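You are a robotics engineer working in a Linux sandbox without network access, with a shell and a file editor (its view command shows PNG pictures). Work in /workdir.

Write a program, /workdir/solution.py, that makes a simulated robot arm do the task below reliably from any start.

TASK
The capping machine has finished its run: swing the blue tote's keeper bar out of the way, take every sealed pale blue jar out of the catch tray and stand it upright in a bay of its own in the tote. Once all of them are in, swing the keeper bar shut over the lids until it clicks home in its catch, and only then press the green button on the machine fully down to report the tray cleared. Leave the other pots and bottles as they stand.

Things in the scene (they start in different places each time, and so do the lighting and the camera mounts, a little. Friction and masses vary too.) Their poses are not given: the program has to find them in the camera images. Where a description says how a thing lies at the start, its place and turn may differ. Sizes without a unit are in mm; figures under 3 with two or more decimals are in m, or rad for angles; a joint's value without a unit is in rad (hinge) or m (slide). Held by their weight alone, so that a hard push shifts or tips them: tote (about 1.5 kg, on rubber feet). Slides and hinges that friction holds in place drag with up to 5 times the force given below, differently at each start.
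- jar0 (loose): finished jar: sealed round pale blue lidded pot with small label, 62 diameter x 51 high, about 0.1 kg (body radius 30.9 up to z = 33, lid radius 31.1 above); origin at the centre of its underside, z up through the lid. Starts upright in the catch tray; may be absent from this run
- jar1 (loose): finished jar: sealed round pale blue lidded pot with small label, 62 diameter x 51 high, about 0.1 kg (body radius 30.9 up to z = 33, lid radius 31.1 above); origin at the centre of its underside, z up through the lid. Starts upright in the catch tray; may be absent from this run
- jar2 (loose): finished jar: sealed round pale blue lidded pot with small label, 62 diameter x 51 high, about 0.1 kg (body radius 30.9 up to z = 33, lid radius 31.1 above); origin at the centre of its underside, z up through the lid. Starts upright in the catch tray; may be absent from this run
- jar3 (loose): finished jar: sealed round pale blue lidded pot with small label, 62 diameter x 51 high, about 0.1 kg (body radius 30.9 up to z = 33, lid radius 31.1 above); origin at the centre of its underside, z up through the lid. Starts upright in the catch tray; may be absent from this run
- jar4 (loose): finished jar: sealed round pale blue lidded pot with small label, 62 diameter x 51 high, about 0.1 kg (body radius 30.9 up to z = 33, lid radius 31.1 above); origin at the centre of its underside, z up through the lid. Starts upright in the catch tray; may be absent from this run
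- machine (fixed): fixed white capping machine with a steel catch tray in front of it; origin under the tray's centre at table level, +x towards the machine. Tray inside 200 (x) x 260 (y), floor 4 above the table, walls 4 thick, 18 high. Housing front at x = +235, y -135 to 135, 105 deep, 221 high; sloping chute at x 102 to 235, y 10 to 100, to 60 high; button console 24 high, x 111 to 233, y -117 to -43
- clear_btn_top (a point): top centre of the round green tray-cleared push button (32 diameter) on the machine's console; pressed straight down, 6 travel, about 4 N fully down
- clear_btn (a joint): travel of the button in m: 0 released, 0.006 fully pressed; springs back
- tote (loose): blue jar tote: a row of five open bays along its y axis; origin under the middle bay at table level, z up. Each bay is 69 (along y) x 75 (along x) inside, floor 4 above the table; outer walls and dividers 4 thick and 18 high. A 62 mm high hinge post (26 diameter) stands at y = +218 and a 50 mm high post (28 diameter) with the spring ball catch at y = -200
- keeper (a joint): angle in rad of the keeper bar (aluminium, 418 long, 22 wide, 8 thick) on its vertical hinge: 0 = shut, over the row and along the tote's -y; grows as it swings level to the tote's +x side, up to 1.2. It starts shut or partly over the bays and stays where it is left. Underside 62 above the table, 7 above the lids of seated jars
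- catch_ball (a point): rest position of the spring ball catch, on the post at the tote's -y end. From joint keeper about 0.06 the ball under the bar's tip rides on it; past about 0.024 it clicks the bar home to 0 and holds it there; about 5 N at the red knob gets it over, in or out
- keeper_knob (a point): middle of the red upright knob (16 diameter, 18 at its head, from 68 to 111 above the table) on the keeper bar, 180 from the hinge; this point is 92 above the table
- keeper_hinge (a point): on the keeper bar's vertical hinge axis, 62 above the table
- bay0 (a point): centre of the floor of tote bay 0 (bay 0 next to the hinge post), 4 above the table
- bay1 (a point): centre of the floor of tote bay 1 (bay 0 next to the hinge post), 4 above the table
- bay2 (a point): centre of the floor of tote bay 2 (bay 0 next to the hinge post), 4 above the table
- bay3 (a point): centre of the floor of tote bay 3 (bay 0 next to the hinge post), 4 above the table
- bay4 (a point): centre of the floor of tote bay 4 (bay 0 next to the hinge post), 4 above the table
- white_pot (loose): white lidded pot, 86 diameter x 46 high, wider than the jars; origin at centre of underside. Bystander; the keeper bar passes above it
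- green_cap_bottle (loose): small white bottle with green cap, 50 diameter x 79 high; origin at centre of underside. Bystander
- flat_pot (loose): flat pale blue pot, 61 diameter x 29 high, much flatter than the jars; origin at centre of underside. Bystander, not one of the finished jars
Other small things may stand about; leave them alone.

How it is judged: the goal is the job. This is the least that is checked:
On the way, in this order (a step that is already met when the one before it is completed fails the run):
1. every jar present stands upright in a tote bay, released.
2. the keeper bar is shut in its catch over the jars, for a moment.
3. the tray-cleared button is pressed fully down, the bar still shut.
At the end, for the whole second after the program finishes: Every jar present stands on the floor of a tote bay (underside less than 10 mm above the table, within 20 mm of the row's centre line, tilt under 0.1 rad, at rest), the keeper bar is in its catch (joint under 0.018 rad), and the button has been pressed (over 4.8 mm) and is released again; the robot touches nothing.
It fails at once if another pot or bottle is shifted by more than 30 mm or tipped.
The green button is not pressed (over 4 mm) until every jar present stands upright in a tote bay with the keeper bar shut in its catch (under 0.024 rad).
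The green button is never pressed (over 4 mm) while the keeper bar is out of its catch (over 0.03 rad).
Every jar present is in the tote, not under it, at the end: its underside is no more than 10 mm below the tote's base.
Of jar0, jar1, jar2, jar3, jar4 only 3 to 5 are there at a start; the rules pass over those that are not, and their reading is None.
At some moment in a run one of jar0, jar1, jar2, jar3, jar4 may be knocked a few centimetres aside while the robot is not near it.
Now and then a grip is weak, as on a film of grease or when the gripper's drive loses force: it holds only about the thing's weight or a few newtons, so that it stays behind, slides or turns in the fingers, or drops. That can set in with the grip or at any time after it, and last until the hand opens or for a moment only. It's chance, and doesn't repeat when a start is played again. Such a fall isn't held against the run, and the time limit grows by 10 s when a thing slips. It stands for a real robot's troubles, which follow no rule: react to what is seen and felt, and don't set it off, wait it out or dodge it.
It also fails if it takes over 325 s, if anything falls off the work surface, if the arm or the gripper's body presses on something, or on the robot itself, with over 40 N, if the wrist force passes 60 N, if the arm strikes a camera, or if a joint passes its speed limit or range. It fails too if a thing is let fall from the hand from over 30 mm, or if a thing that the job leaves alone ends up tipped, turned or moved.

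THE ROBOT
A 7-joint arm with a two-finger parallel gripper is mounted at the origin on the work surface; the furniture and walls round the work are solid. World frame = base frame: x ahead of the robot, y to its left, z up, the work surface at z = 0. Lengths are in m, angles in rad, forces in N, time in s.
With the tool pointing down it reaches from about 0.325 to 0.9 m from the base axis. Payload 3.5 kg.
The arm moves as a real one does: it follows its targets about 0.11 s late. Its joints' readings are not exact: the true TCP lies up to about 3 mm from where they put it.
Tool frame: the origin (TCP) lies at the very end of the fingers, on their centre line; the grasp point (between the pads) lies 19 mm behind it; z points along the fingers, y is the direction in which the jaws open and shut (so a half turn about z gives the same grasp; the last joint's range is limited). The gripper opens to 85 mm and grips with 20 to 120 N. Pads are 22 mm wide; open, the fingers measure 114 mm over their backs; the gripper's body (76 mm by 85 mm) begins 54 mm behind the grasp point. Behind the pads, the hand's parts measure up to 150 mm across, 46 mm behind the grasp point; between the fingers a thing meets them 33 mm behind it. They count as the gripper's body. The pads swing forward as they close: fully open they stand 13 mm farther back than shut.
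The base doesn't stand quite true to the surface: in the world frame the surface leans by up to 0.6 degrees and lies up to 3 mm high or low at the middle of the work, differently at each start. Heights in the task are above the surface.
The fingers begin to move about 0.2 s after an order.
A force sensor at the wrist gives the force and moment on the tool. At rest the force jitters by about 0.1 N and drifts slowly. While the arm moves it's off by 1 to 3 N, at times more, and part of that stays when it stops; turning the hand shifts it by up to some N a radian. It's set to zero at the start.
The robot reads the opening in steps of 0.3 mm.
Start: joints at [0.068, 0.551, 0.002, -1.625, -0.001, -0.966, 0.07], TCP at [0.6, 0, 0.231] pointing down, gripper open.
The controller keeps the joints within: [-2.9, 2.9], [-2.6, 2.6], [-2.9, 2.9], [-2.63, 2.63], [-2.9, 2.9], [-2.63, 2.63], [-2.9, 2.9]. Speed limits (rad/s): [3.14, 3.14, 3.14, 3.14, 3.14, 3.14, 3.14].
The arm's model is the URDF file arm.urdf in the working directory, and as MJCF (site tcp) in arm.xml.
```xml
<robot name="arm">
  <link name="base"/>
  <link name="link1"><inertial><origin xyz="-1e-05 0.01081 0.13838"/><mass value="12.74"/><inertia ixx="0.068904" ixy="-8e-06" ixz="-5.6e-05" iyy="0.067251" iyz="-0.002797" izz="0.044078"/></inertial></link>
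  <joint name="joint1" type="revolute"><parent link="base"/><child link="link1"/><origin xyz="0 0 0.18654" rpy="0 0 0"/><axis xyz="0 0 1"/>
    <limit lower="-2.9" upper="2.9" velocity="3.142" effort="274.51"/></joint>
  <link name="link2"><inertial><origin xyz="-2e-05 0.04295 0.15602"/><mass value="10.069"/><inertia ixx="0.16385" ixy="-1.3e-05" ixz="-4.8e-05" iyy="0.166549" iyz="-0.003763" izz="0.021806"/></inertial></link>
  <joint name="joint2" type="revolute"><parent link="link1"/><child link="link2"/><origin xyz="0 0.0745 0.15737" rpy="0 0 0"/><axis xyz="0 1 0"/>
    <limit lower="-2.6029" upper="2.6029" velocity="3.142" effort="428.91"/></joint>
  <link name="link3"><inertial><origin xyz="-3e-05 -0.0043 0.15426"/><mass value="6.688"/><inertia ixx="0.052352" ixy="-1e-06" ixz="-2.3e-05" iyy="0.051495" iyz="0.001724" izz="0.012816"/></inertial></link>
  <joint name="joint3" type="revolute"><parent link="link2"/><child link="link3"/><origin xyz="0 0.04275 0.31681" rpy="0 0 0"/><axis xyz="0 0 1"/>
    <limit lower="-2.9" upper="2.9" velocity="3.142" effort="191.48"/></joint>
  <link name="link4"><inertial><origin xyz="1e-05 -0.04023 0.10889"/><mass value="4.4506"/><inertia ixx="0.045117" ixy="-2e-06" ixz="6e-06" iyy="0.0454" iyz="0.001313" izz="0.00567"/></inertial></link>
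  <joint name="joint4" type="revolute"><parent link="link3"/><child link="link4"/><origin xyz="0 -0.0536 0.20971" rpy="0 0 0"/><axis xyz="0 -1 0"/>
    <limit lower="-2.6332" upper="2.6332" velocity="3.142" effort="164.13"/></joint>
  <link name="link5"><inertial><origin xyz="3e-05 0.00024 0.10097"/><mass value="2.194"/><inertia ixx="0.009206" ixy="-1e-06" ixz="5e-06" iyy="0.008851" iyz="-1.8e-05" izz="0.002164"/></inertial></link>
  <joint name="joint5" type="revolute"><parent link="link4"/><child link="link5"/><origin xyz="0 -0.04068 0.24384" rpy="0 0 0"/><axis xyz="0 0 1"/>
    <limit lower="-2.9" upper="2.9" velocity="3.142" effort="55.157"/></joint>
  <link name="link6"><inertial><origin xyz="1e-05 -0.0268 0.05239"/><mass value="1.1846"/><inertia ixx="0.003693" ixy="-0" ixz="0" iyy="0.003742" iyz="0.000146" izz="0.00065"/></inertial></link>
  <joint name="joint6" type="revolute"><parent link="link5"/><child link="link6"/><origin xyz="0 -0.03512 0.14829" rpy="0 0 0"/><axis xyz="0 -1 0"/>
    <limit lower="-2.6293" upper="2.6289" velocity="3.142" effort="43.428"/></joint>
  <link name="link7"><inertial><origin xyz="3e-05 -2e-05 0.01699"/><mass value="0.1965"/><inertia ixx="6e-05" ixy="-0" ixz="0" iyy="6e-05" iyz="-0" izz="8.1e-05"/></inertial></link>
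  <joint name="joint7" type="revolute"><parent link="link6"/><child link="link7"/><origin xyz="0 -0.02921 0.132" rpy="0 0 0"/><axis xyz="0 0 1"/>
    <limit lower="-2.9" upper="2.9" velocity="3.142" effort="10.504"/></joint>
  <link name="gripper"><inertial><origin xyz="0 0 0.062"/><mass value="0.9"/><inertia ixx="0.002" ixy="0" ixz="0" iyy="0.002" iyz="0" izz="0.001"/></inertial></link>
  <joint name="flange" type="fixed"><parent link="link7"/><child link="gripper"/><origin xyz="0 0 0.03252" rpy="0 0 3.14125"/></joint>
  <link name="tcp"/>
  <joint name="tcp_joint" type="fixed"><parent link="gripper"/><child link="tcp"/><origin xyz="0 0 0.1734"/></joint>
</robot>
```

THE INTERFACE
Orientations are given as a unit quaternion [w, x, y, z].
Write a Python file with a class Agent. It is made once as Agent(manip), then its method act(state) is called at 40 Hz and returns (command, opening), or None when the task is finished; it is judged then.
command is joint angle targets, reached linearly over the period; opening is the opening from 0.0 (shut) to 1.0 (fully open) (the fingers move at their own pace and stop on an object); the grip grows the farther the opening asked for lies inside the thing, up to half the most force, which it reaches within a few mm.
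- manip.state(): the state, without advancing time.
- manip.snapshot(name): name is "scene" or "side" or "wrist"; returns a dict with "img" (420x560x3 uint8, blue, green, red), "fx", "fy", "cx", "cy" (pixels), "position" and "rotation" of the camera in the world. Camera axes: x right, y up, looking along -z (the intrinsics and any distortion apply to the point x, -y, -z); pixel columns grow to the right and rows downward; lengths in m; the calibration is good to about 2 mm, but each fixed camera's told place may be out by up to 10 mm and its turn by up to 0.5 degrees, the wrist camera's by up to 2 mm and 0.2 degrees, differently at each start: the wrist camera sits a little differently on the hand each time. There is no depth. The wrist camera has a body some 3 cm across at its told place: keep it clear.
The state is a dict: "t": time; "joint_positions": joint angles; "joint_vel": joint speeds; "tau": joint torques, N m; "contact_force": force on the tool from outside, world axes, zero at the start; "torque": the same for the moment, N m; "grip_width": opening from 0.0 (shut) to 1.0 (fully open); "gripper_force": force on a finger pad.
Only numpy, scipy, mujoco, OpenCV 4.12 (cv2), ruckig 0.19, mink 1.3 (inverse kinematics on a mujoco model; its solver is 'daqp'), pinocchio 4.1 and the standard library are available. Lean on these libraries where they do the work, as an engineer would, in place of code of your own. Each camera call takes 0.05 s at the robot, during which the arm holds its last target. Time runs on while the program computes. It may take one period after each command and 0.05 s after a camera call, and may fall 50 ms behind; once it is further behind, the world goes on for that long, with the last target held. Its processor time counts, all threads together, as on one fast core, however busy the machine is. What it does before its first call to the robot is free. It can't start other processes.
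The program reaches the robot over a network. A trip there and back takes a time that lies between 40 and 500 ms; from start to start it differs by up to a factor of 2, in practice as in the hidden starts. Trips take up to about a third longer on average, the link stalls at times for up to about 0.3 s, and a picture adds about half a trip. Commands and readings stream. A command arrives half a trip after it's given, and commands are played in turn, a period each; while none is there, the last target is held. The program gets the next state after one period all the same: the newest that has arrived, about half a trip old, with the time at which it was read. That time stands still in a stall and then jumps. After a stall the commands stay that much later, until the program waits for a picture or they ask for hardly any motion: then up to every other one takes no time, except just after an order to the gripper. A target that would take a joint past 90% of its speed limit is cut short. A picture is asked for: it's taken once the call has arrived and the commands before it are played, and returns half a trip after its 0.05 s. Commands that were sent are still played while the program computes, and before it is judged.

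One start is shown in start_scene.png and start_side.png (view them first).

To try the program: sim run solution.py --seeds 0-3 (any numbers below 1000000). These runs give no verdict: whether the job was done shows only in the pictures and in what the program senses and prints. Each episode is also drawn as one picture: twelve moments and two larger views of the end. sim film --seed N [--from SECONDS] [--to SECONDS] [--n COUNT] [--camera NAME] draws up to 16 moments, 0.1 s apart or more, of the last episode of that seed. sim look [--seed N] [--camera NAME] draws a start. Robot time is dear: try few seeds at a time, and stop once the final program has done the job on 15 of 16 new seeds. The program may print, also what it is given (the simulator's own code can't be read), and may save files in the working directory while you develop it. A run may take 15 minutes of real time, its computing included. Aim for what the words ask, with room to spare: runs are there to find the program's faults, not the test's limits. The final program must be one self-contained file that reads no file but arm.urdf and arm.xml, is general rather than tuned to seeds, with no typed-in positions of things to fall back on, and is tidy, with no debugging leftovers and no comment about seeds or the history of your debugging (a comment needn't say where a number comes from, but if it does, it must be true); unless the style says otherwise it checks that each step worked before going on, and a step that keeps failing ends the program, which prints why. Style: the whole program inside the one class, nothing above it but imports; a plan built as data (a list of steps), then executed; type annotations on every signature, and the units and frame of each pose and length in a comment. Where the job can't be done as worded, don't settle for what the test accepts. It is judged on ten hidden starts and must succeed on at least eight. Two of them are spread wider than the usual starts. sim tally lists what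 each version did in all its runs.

View /workdir/start_scene.png

View /workdir/start_side.png

```bash
cd /workdir; ls -la; cat arm.xml; sim --help; sim run --help; sim look --help; sim film --help; nproc
```

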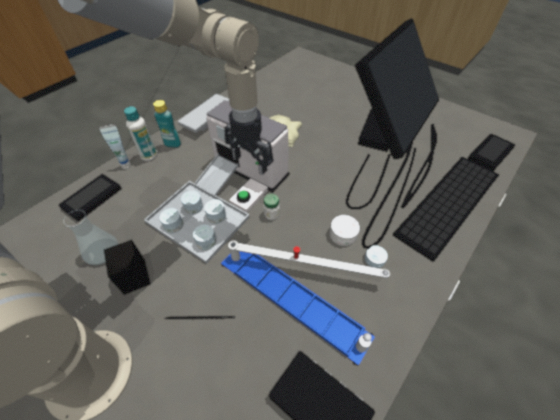

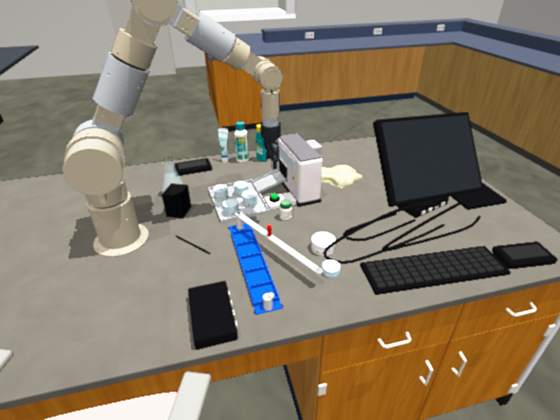

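```text
total 668
drwxr-xr-x  3 agent agent   4096 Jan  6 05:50 .
drwxr-xr-x 23 root  root    4096 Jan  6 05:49 ..
-rw-r--r--  1 agent agent   3490 Jan  1  1970 arm.urdf
-rw-r--r--  1 agent agent   2423 Jan  1  1970 arm.xml
drwxr-xr-x  2 agent agent   4096 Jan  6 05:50 pics
-rw-r--r--  1 agent agent 334834 Jan  1  1970 start_scene.png
-rw-r--r--  1 agent agent 325025 Jan  1  1970 start_side.png
<mujoco model="arm">
  <compiler angle="radian" eulerseq="XYZ"/>
  <worldbody>
    <body name="link1" pos="0 0 0.18654" euler="0 0 0">
      <joint name="joint1" axis="0 0 1" range="-2.9 2.9" armature="5.45"/>
      <inertial pos="-1e-05 0.01081 0.13838" mass="12.74" fullinertia="0.068904 0.067251 0.044078 -8e-06 -5.6e-05 -0.002797"/>
      <body name="link2" pos="0 0.0745 0.15737" euler="0 0 0">
        <joint name="joint2" axis="0 1 0" range="-2.6029 2.6029" armature="14.2"/>
        <inertial pos="-2e-05 0.04295 0.15602" mass="10.069" fullinertia="0.16385 0.166549 0.021806 -1.3e-05 -4.8e-05 -0.003763"/>
        <body name="link3" pos="0 0.04275 0.31681" euler="0 0 0">
          <joint name="joint3" axis="0 0 1" range="-2.9 2.9" armature="2.94"/>
          <inertial pos="-3e-05 -0.0043 0.15426" mass="6.688" fullinertia="0.052352 0.051495 0.012816 -1e-06 -2.3e-05 0.001724"/>
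          <body name="link4" pos="0 -0.0536 0.20971" euler="0 0 0">
            <joint name="joint4" axis="0 -1 0" range="-2.6332 2.6332" armature="2.82"/>
            <inertial pos="1e-05 -0.04023 0.10889" mass="4.4506" fullinertia="0.045117 0.0454 0.00567 -2e-06 6e-06 0.001313"/>
            <body name="link5" pos="0 -0.04068 0.24384" euler="0 0 0">
              <joint name="joint5" axis="0 0 1" range="-2.9 2.9" armature="0.513"/>
              <inertial pos="3e-05 0.00024 0.10097" mass="2.194" fullinertia="0.009206 0.008851 0.002164 -1e-06 5e-06 -1.8e-05"/>
              <body name="link6" pos="0 -0.03512 0.14829" euler="0 0 0">
                <joint name="joint6" axis="0 -1 0" range="-2.6293 2.6289" armature="0.218"/>
                <inertial pos="1e-05 -0.0268 0.05239" mass="1.1846" fullinertia="0.003693 0.003742 0.00065 -0 0 0.000146"/>
                <body name="link7" pos="0 -0.02921 0.132" euler="0 0 0">
                  <joint name="joint7" axis="0 0 1" range="-2.9 2.9" armature="0.0408"/>
                  <inertial pos="3e-05 -2e-05 0.01699" mass="0.1965" fullinertia="6e-05 6e-05 8.1e-05 -0 0 -0"/>
                  <body name="gripper" pos="0 0 0.03252" euler="0 0 3.14125">
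                    <inertial pos="0 0 0.062" mass="0.9" diaginertia="0.002 0.002 0.001"/>
                    <site name="tcp" pos="0 0 0.1734"/>
                  </body>
                </body>
              </body>
            </body>
          </body>
        </body>
      </body>
    </body>
  </worldbody>
</mujoco>usage: sim [-h] {run,look,film,tally} ...

positional arguments:
  {run,look,film,tally}

options:
  -h, --help            show this help message and exit
usage: sim run [-h] [--seeds SEEDS] [--film] program

positional arguments:
  program

options:
  -h, --help     show this help message and exit
  --seeds SEEDS
  --film
usage: sim look [-h] [--seed SEED] [--camera CAMERA]

options:
  -h, --help       show this help message and exit
  --seed SEED
  --camera CAMERA
usage: sim film [-h] [--seed SEED] [--from START] [--to STOP] [--n N]
                [--camera CAMERA]

options:
  -h, --help       show this help message and exit
  --seed SEED
  --from START
  --to STOP
  --n N
  --camera CAMERA
4
```

```bash
cd /workdir; for s in 1 2 3 4 5 6; do sim look --seed $s; done; sim look --seed 1 --camera wrist; ls pics; sim tally
```

```text
picture: /workdir/pics/look_1.png
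picture: /workdir/pics/look_2.png
picture: /workdir/pics/look_3.png
picture: /workdir/pics/look_4.png
picture: /workdir/pics/look_5.png
picture: /workdir/pics/look_6.png
picture: /workdir/pics/look_7.png
look_1.png
look_2.png
look_3.png
look_4.png
look_5.png
look_6.png
look_7.png
no runs yet
```

```bash
cd /workdir; python3 -c "
import cv2,numpy as np
I=[cv2.imread(f'pics/look_{i}.png') for i in range(1,8)]
print([i.shape for i in I])
cv2.imwrite('m.png',np.vstack([np.hstack(I[0:3]),np.hstack(I[3:6])]))"
```

View /workdir/m.png

View /workdir/pics/look_7.png

```text
[(420, 560, 3), (420, 560, 3), (420, 560, 3), (420, 560, 3), (420, 560, 3), (420, 560, 3), (420, 560, 3)]
```

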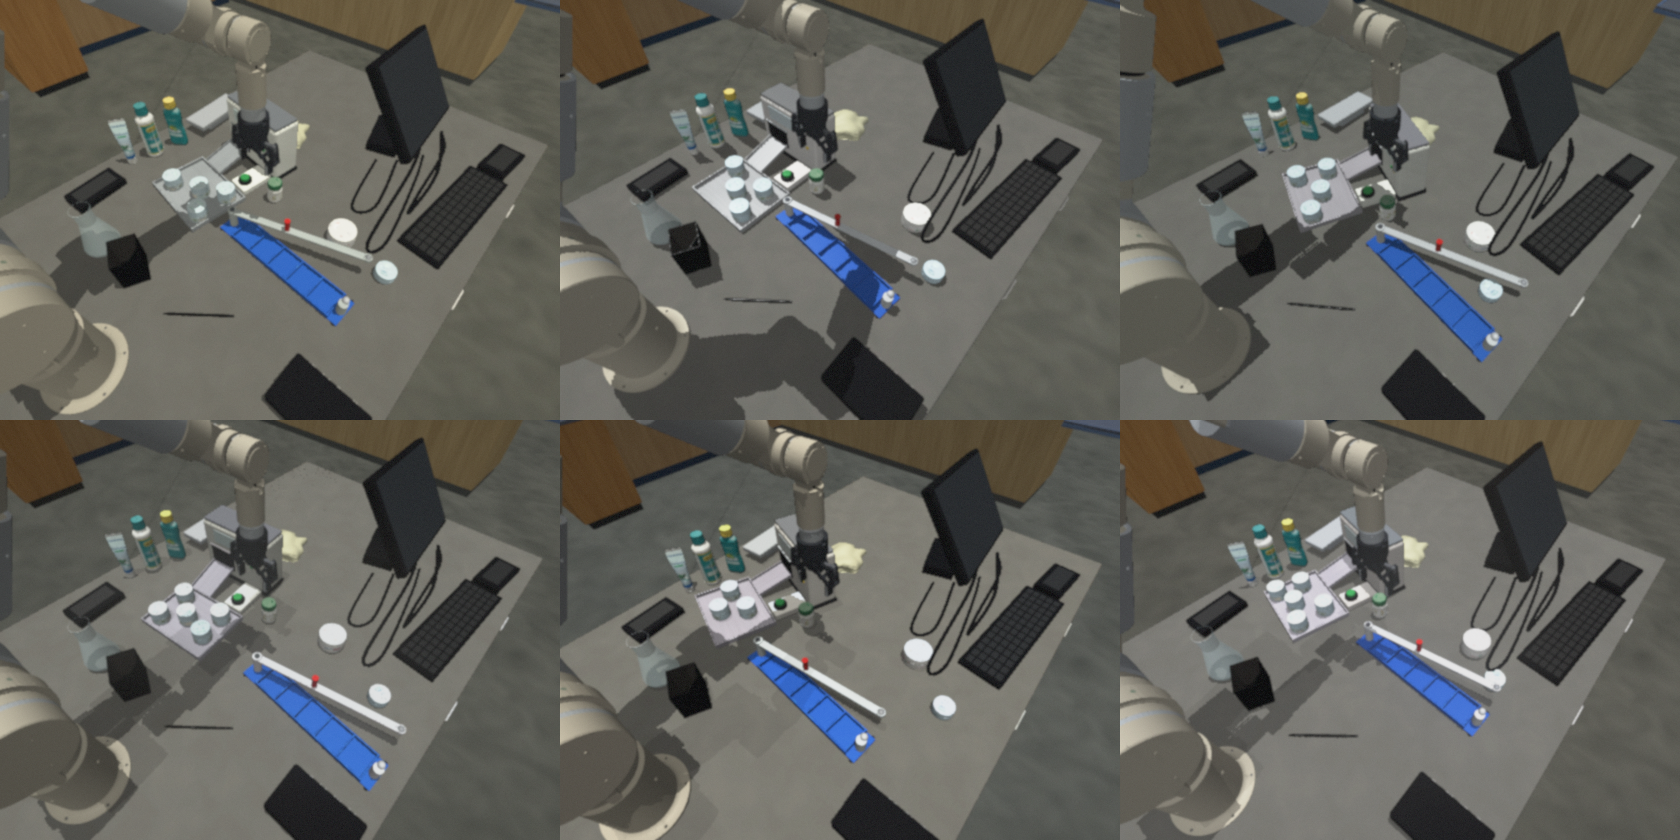

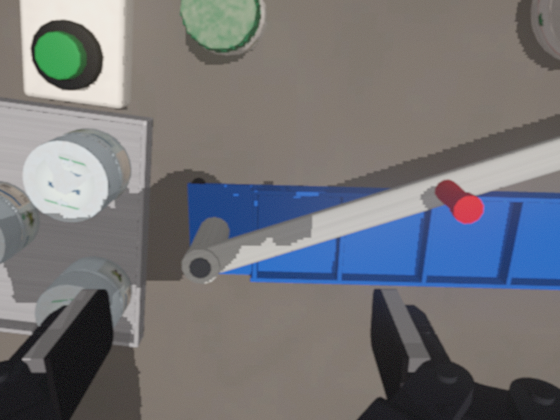

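```bash
cd /workdir; mkdir -p data; cat > probe0.py <<'E'
import numpy as np, mujoco, pickle, time
class Agent:
    def __init__(s,m):
        s.m=m; s.n=0
        s.M=mujoco.MjModel.from_xml_path('arm.xml'); s.D=mujoco.MjData(s.M)
    def act(s,st):
        np.set_printoptions(precision=4,suppress=True)
        if s.n==0:
            print(st); s.q=np.array(st['joint_positions'])
            s.D.qpos[:]=s.q; mujoco.mj_kinematics(s.M,s.D)
            p=s.D.site_xpos[0];R=s.D.site_xmat[0].reshape(3,3); print(p,R)
            for c in ('scene','side','wrist'):
                d=s.m.snapshot(c); print(c,{k:v for k,v in d.items() if k!='img'}, s.m.state()['t'])
            print(R.T@(np.array(d['position'])-p))
        s.n+=1
        if s.n%4==0: print(s.n,st['t'],st['grip_width'],st['gripper_force'],st['contact_force'])
        if s.n>100: return None
        return s.q,(0.0 if s.n<50 else 1.0)
E
sim run probe0.py --seeds 1
```

```text
seed 1: ran (4.58 s)
  peaks (forces smoothed over 0.04 s; joint_speed as a share of its limit): {'wrist_N': 1.09, 'joint_speed': 0.02}
  printed:
    {'t': 0.0, 'joint_positions': array([ 0.0678,  0.5601,  0.0032, -1.63  ,  0.    , -0.9656,  0.0703]), 'joint_vel': array([-0.0039, -0.0024,  0.0007,  0.0031,  0.0005,  0.0016,  0.0013]), 'tau': array([ -0.462 , -65.7336,  -5.5151,  17.0967,  -1.1753,  -0.0698,
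             0.0211]), 'contact_force': array([0., 0., 0.]), 'torque': array([ 0.0024, -0.0055,  0.0016]), 'gripper_force': 0.0, 'grip_width': 0.9982435597189694}
    [0.596  0.0008 0.2242] [[ 0.9999  0.0006 -0.0142]
     [ 0.0006 -1.      0.0007]
     [-0.0142 -0.0007 -0.9999]]
    scene {'fx': 324.8594182605723, 'fy': 324.8594182605723, 'cx': 273.8961146589454, 'cy': 207.11729675601993, 'position': array([ 0.1662, -0.4739,  0.8366]), 'rotation': array([ 0.8616,  0.3115, -0.1316, -0.3785])} 0.175
    side {'fx': 368.36896559841256, 'fy': 368.36896559841256, 'cx': 278.2828630117927, 'cy': 204.646211598018, 'position': array([ 0.3124, -1.2137,  0.8885]), 'rotation': array([ 0.8799,  0.4578, -0.0505, -0.1173])} 0.4083
    wrist {'fx': 450.71677576037433, 'fy': 450.71677576037433, 'cx': 282.9825137670203, 'cy': 200.44326490945735, 'position': array([ 0.6789, -0.0116,  0.3651]), 'rotation': array([ 0.6978, -0.1171,  0.1177, -0.6968])} 0.6417
    [ 0.0809  0.0123 -0.1421]
    4 0.7167 0.9982435597189694 0.0 [-0.0077  0.1887 -0.1016]
    8 0.8167 0.9982435597189694 0.0 [-0.0681  0.5287  0.2293]
    12 0.9167 0.9982435597189694 0.0 [-0.6523  0.517  -1.2978]
    16 1.0167 0.9223770491803277 0.0 [ 0.2787 -0.1294  0.6576]
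    20 1.1167 0.7626580796252926 0.0 [-0.2765  0.0796 -0.3937]
    24 1.2167 0.59096018735363 0.0 [0.0528 0.3551 0.0279]
    28 1.3167 0.40728337236533957 0.0 [0.0204 0.1902 0.3506]
    32 1.4167 0.2196135831381733 0.0 [ 0.1693  0.3255 -0.0513]
    36 1.5167 0.03992974238875878 0.0 [-0.0914  0.1415  0.0307]
    40 1.6167 0.0 0.0 [-0.0165  0.5422  0.0214]
    44 1.7167 0.0 0.0 [-0.0008  0.1872  0.0314]
    48 1.8167 0.0 0.0 [ 0.0256  0.3219 -0.0307]
    52 1.9167 0.0 0.0 [-0.0801  0.258  -0.0356]
    56 2.0083 0.0 0.0 [ 0.1235  0.1401 -0.1973]
    60 2.1167 0.0 0.0 [-0.0318  0.2896 -0.0485]
    64 2.2167 0.015971896955503512 0.0 [-0.0091  0.0861 -0.0672]
    68 2.3167 0.18367681498829036 0.0 [0.1075 0.3887 0.0779]
    72 2.4167 0.35936768149882903 0.0 [0.0165 0.2377 0.0436]
    76 2.5083 0.5190866510538642 0.0 [-0.0811  0.3899  0.0493]
    80 2.6167 0.7067564402810305 0.0 [0.0234 0.2604 0.0934]
    84 2.7167 0.8744613583138172 0.0 [ 0.0065  0.2828 -0.0116]
    88 2.8167 0.9982435597189694 0.0 [-0.129   0.1605  0.1634]
    92 2.9167 0.9982435597189694 0.0 [0.0142 0.3387 0.0062]
    96 3.0167 0.9982435597189694 0.0 [ 0.0035  0.3351 -0.1214]
    100 3.1167 0.9982435597189694 0.0 [ 0.0369  0.2777 -0.023 ]
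seed 1 drawn, picture: /workdir/pics/film_1_1.png
1 run
```

```bash
cd /workdir; cat > probe1.py <<'E'
import numpy as np, mujoco, pickle, time, mink, ruckig, cv2, os
from scipy.spatial.transform import Rotation as Rot
class Agent:
    def __init__(s,m):
        s.m=m
        s.M=mujoco.MjModel.from_xml_path('arm.xml'); s.D=mujoco.MjData(s.M)
        s.cfg=mink.Configuration(s.M)
        s.task=mink.FrameTask('tcp','site',1.0,0.5)
        s.post=mink.PostureTask(s.M,cost=np.array([0,0,.05,0,0,0,0.])); s.post.set_target(np.zeros(7))
        s.g=s.run(); s.log=[]; s.op=1.0
    def fk(s,q):
        s.D.qpos[:]=q; mujoco.mj_kinematics(s.M,s.D); return s.D.site_xpos[0].copy(),s.D.site_xmat[0].reshape(3,3).copy()
    def ik(s,p):
        R=Rot.from_euler('z',p[3]).as_matrix()@np.diag([1.,-1,-1])
        s.task.set_target(mink.SE3.from_rotation_and_translation(mink.SO3.from_matrix(R),np.array(p[:3])))
        for _ in range(3):
            s.cfg.integrate_inplace(mink.solve_ik(s.cfg,[s.task,s.post],1.0,'daqp',damping=1e-6),1.0)
        return s.cfg.q.copy()
    def move(s,g):
        o=ruckig.Ruckig(4);i=ruckig.InputParameter(4);T=ruckig.Trajectory(4)
        i.current_position=list(s.p);i.target_position=list(g);i.max_velocity=[.3,.3,.3,1.3];i.max_acceleration=[.8,.8,.8,3];i.max_jerk=[4,4,4,15];i.synchronization=ruckig.Synchronization.Phase
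        o.calculate(i,T)
        for t in np.arange(.025,T.duration+.025,.025):
            s.p=np.array(T.at_time(min(t,T.duration))[0]); s.q=s.ik(s.p); yield
        for k in range(26): yield
    def snap(s,c):
        d=s.m.snapshot(c); d['name']=c; d['q']=s.st['joint_positions']; d['cmd']=s.p.copy(); s.log.append(d)
        if c=='wrist':
            p,R=s.fk(d['q']); Rc=Rot.from_quat(d['rotation'],scalar_first=True).as_matrix()
            print(s.p,'err',(p-s.p[:3])*1e3,'cam',R.T@(d['position']-p)*1e3,Rot.from_matrix(R.T@Rc).as_euler('xyz',degrees=True),s.st['contact_force'])
        return d
    def ray(s,d,uv,z):
        R=Rot.from_quat(d['rotation'],scalar_first=True).as_matrix(); v=R@[(uv[0]-d['cx'])/d['fx'],-(uv[1]-d['cy'])/d['fy'],-1]
        return d['position']+v*(z-d['position'][2])/v[2]
    def run(s):
        s.q=np.array(s.st['joint_positions']); s.cfg.update(s.q); s.p=np.r_[s.fk(s.q)[0],0]; print(s.q)
        yield from s.move([.62,0,.5,0])
        d=s.snap('scene'); s.snap('side'); w=s.snap('wrist')
        h=cv2.cvtColor(d['img'],cv2.COLOR_BGR2HSV)
        def blob(lo,hi,z):
            n,l,st,c=cv2.connectedComponentsWithStats(cv2.inRange(h,lo,hi)); return s.ray(d,c[1+np.argmax(st[1:,4])],z)
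        t=blob((100,150,70),(125,255,255),.01); b=blob((55,150,50),(75,255,255),.03); print(t,b)
        for g in ([b[0]-.08,b[1]+.08,.33,0],[b[0]-.14,b[1]+.02,.28,-1.57],[b[0]-.14,b[1]+.14,.28,1.57],[b[0]-.14,b[1]+.08,.14,0],[t[0],t[1]-.05,.33,-1.57],[t[0]+.05,t[1],.33,0],[t[0],t[1]+.1,.15,0],[t[0],t[1]-.1,.15,0]):
            yield from s.move(g); s.snap('wrist')
        pickle.dump(s.log,open('data/p_%d.pkl'%(abs(t[0])*1e6),'wb'))
    def act(s,st):
        np.set_printoptions(precision=2,suppress=True,linewidth=200)
        s.st=st
        try: next(s.g)
        except StopIteration: return None
        return s.q,s.op
E
sim run probe1.py --seeds 1-4; ls data
```

```text
seed 1: ran (25.88 s)
  peaks (forces smoothed over 0.04 s; joint_speed as a share of its limit): {'wrist_N': 1.52, 'joint_speed': 0.4}
  printed:
    [ 0.07  0.56  0.   -1.63  0.   -0.97  0.07]
    [ 0.62 -0.    0.5   0.  ] err [-0.12  0.1  -0.11] cam [  80.95   12.45 -142.27] [161.71  -0.02  89.97] [ 0.05  0.29 -0.18]
    [ 0.53 -0.19  0.01] [0.68 0.16 0.03]
    [0.6  0.24 0.33 0.  ] err [ 0.23 -0.45  0.46] cam [  80.83   12.2  -142.02] [161.69  -0.01  89.95] [-0.03  0.26 -0.03]
    [ 0.54  0.18  0.28 -1.57] err [ 0.05 -0.07  0.15] cam [  80.9    12.45 -142.15] [161.7   -0.01  89.97] [-0.66  0.29  0.02]
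    [0.54 0.3  0.28 1.57] err [-0.04 -0.04 -0.38] cam [  80.89   12.41 -142.29] [161.7   -0.01  89.96] [ 0.25  0.69 -0.  ]
    [ 0.54  0.24  0.14 -0.  ] err [0.09 0.21 0.21] cam [  80.85   12.49 -142.02] [161.69  -0.01  89.97] [ 0.08  0.3  -0.03]
    [ 0.53 -0.24  0.33 -1.57] err [ 0.02  0.44 -0.04] cam [  80.88   12.36 -142.17] [161.7   -0.02  89.96] [-0.6   0.43 -0.22]
    [ 0.58 -0.19  0.33  0.  ] err [ 0.01  0.04 -0.33] cam [  80.87   12.41 -142.25] [161.7   -0.01  89.96] [-0.3   0.24  0.01]
    [ 0.53 -0.09  0.15  0.  ] err [ 0.26 -0.04  0.24] cam [  80.8    12.43 -141.98] [161.68  -0.03  89.98] [ 0.04  0.32 -0.03]
    [ 0.53 -0.29  0.15  0.  ] err [ 0.16  0.51 -0.04] cam [  80.77   12.72 -142.2 ] [161.7   -0.01  89.99] [ 0.09  0.21 -0.05]
seed 2: stopped at 2.67 s: the program stopped with an error, or used up its computing time (2.67 s)
  peaks (forces smoothed over 0.04 s; joint_speed as a share of its limit): {'wrist_N': 1.01, 'joint_speed': 0.24}
  printed:
    Traceback (most recent call last):
      File "/workdir/probe1.py", line 49, in act
        try: next(s.g)
             ~~~~^^^^^
      File "/workdir/probe1.py", line 42, in run
        t=blob((100,150,70),(125,255,255),.01); b=blob((55,150,50),(75,255,255),.03); print(t,b)
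                                                  ~~~~^^^^^^^^^^^^^^^^^^^^^^^^^^^^^^
      File "/workdir/probe1.py", line 41, in blob
        n,l,st,c=cv2.connectedComponentsWithStats(cv2.inRange(h,lo,hi)); return s.ray(d,c[1+np.argmax(st[1:,4])],z)
                                                                                            ~~~~~~~~~^^^^^^^^^^
    ValueError: attempt to get argmax of an empty sequence
    [ 0.07  0.55  0.   -1.63  0.   -0.97  0.07]
    [ 0.62 -0.    0.5   0.  ] err [-0.1   0.05 -0.07] cam [  80.93   12.42 -142.23] [161.71  -0.02  89.96] [ 0.07 -0.19 -0.32]
seed 3: ran (25.6 s)
  peaks (forces smoothed over 0.04 s; joint_speed as a share of its limit): {'wrist_N': 1.49, 'joint_speed': 0.4}
  printed:
    [ 0.07  0.56  0.   -1.63  0.   -0.97  0.07]
    [ 0.62 -0.    0.5   0.  ] err [-0.1   0.1  -0.11] cam [  80.93   12.44 -142.26] [161.71  -0.02  89.97] [-0.27  0.03 -0.32]
    [ 0.5  -0.29  0.01] [0.61 0.11 0.03]
    [0.53 0.19 0.33 0.  ] err [ 0.26 -0.52  0.16] cam [  80.81   12.28 -142.11] [161.69  -0.01  89.95] [-0.2   0.23 -0.06]
    [ 0.47  0.13  0.28 -1.57] err [0.03 0.03 0.09] cam [  80.89   12.45 -142.15] [161.7   -0.01  89.97] [-0.01 -0.19 -0.11]
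    [0.47 0.25 0.28 1.57] err [-0.06  0.06 -0.22] cam [  80.9    12.43 -142.18] [161.7   -0.02  89.96] [-0.18 -0.01 -0.27]
    [ 0.47  0.19  0.14 -0.  ] err [0.04 0.33 0.01] cam [  80.85   12.63 -142.17] [161.7   -0.02  89.99] [-0.02  0.21 -0.22]
    [ 0.5  -0.34  0.33 -1.57] err [-0.18  0.09 -0.04] cam [  80.87   12.33 -142.16] [161.7   -0.02  89.96] [ 0.05  0.12 -0.2 ]
    [ 0.55 -0.29  0.33 -0.  ] err [-0.01  0.04 -0.21] cam [  80.88   12.45 -142.19] [161.7   -0.02  89.97] [-0.07  0.09 -0.22]
    [ 0.5  -0.19  0.15 -0.  ] err [ 0.26 -0.06  0.19] cam [  80.81   12.45 -142.04] [161.68  -0.02  89.97] [-0.07  0.36 -0.01]
    [ 0.5  -0.39  0.15 -0.  ] err [-0.    0.22  0.01] cam [  80.96   12.39 -142.17] [161.7   -0.02  89.96] [ 0.17  0.4  -0.08]
seed 4: stopped at 2.86 s: the program stopped with an error, or used up its computing time (2.86 s)
  peaks (forces smoothed over 0.04 s; joint_speed as a share of its limit): {'wrist_N': 1.49, 'joint_speed': 0.24}
  printed:
    Traceback (most recent call last):
      File "/workdir/probe1.py", line 49, in act
        try: next(s.g)
             ~~~~^^^^^
      File "/workdir/probe1.py", line 42, in run
        t=blob((100,150,70),(125,255,255),.01); b=blob((55,150,50),(75,255,255),.03); print(t,b)
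                                                  ~~~~^^^^^^^^^^^^^^^^^^^^^^^^^^^^^^
      File "/workdir/probe1.py", line 41, in blob
        n,l,st,c=cv2.connectedComponentsWithStats(cv2.inRange(h,lo,hi)); return s.ray(d,c[1+np.argmax(st[1:,4])],z)
                                                                                            ~~~~~~~~~^^^^^^^^^^
    ValueError: attempt to get argmax of an empty sequence
    [ 0.07  0.56  0.   -1.63  0.   -0.97  0.07]
    [ 0.62 -0.    0.5   0.  ] err [-0.11  0.1  -0.11] cam [  80.94   12.45 -142.27] [161.71  -0.02  89.97] [ 0.05  0.15 -0.17]
seed 1 drawn, picture: /workdir/pics/film_5_1.png
seed 2 drawn, picture: /workdir/pics/film_5_2.png
seed 3 drawn, picture: /workdir/pics/film_5_3.png
seed 4 drawn, picture: /workdir/pics/film_5_4.png
4 run
p_504251.pkl
p_525217.pkl
```

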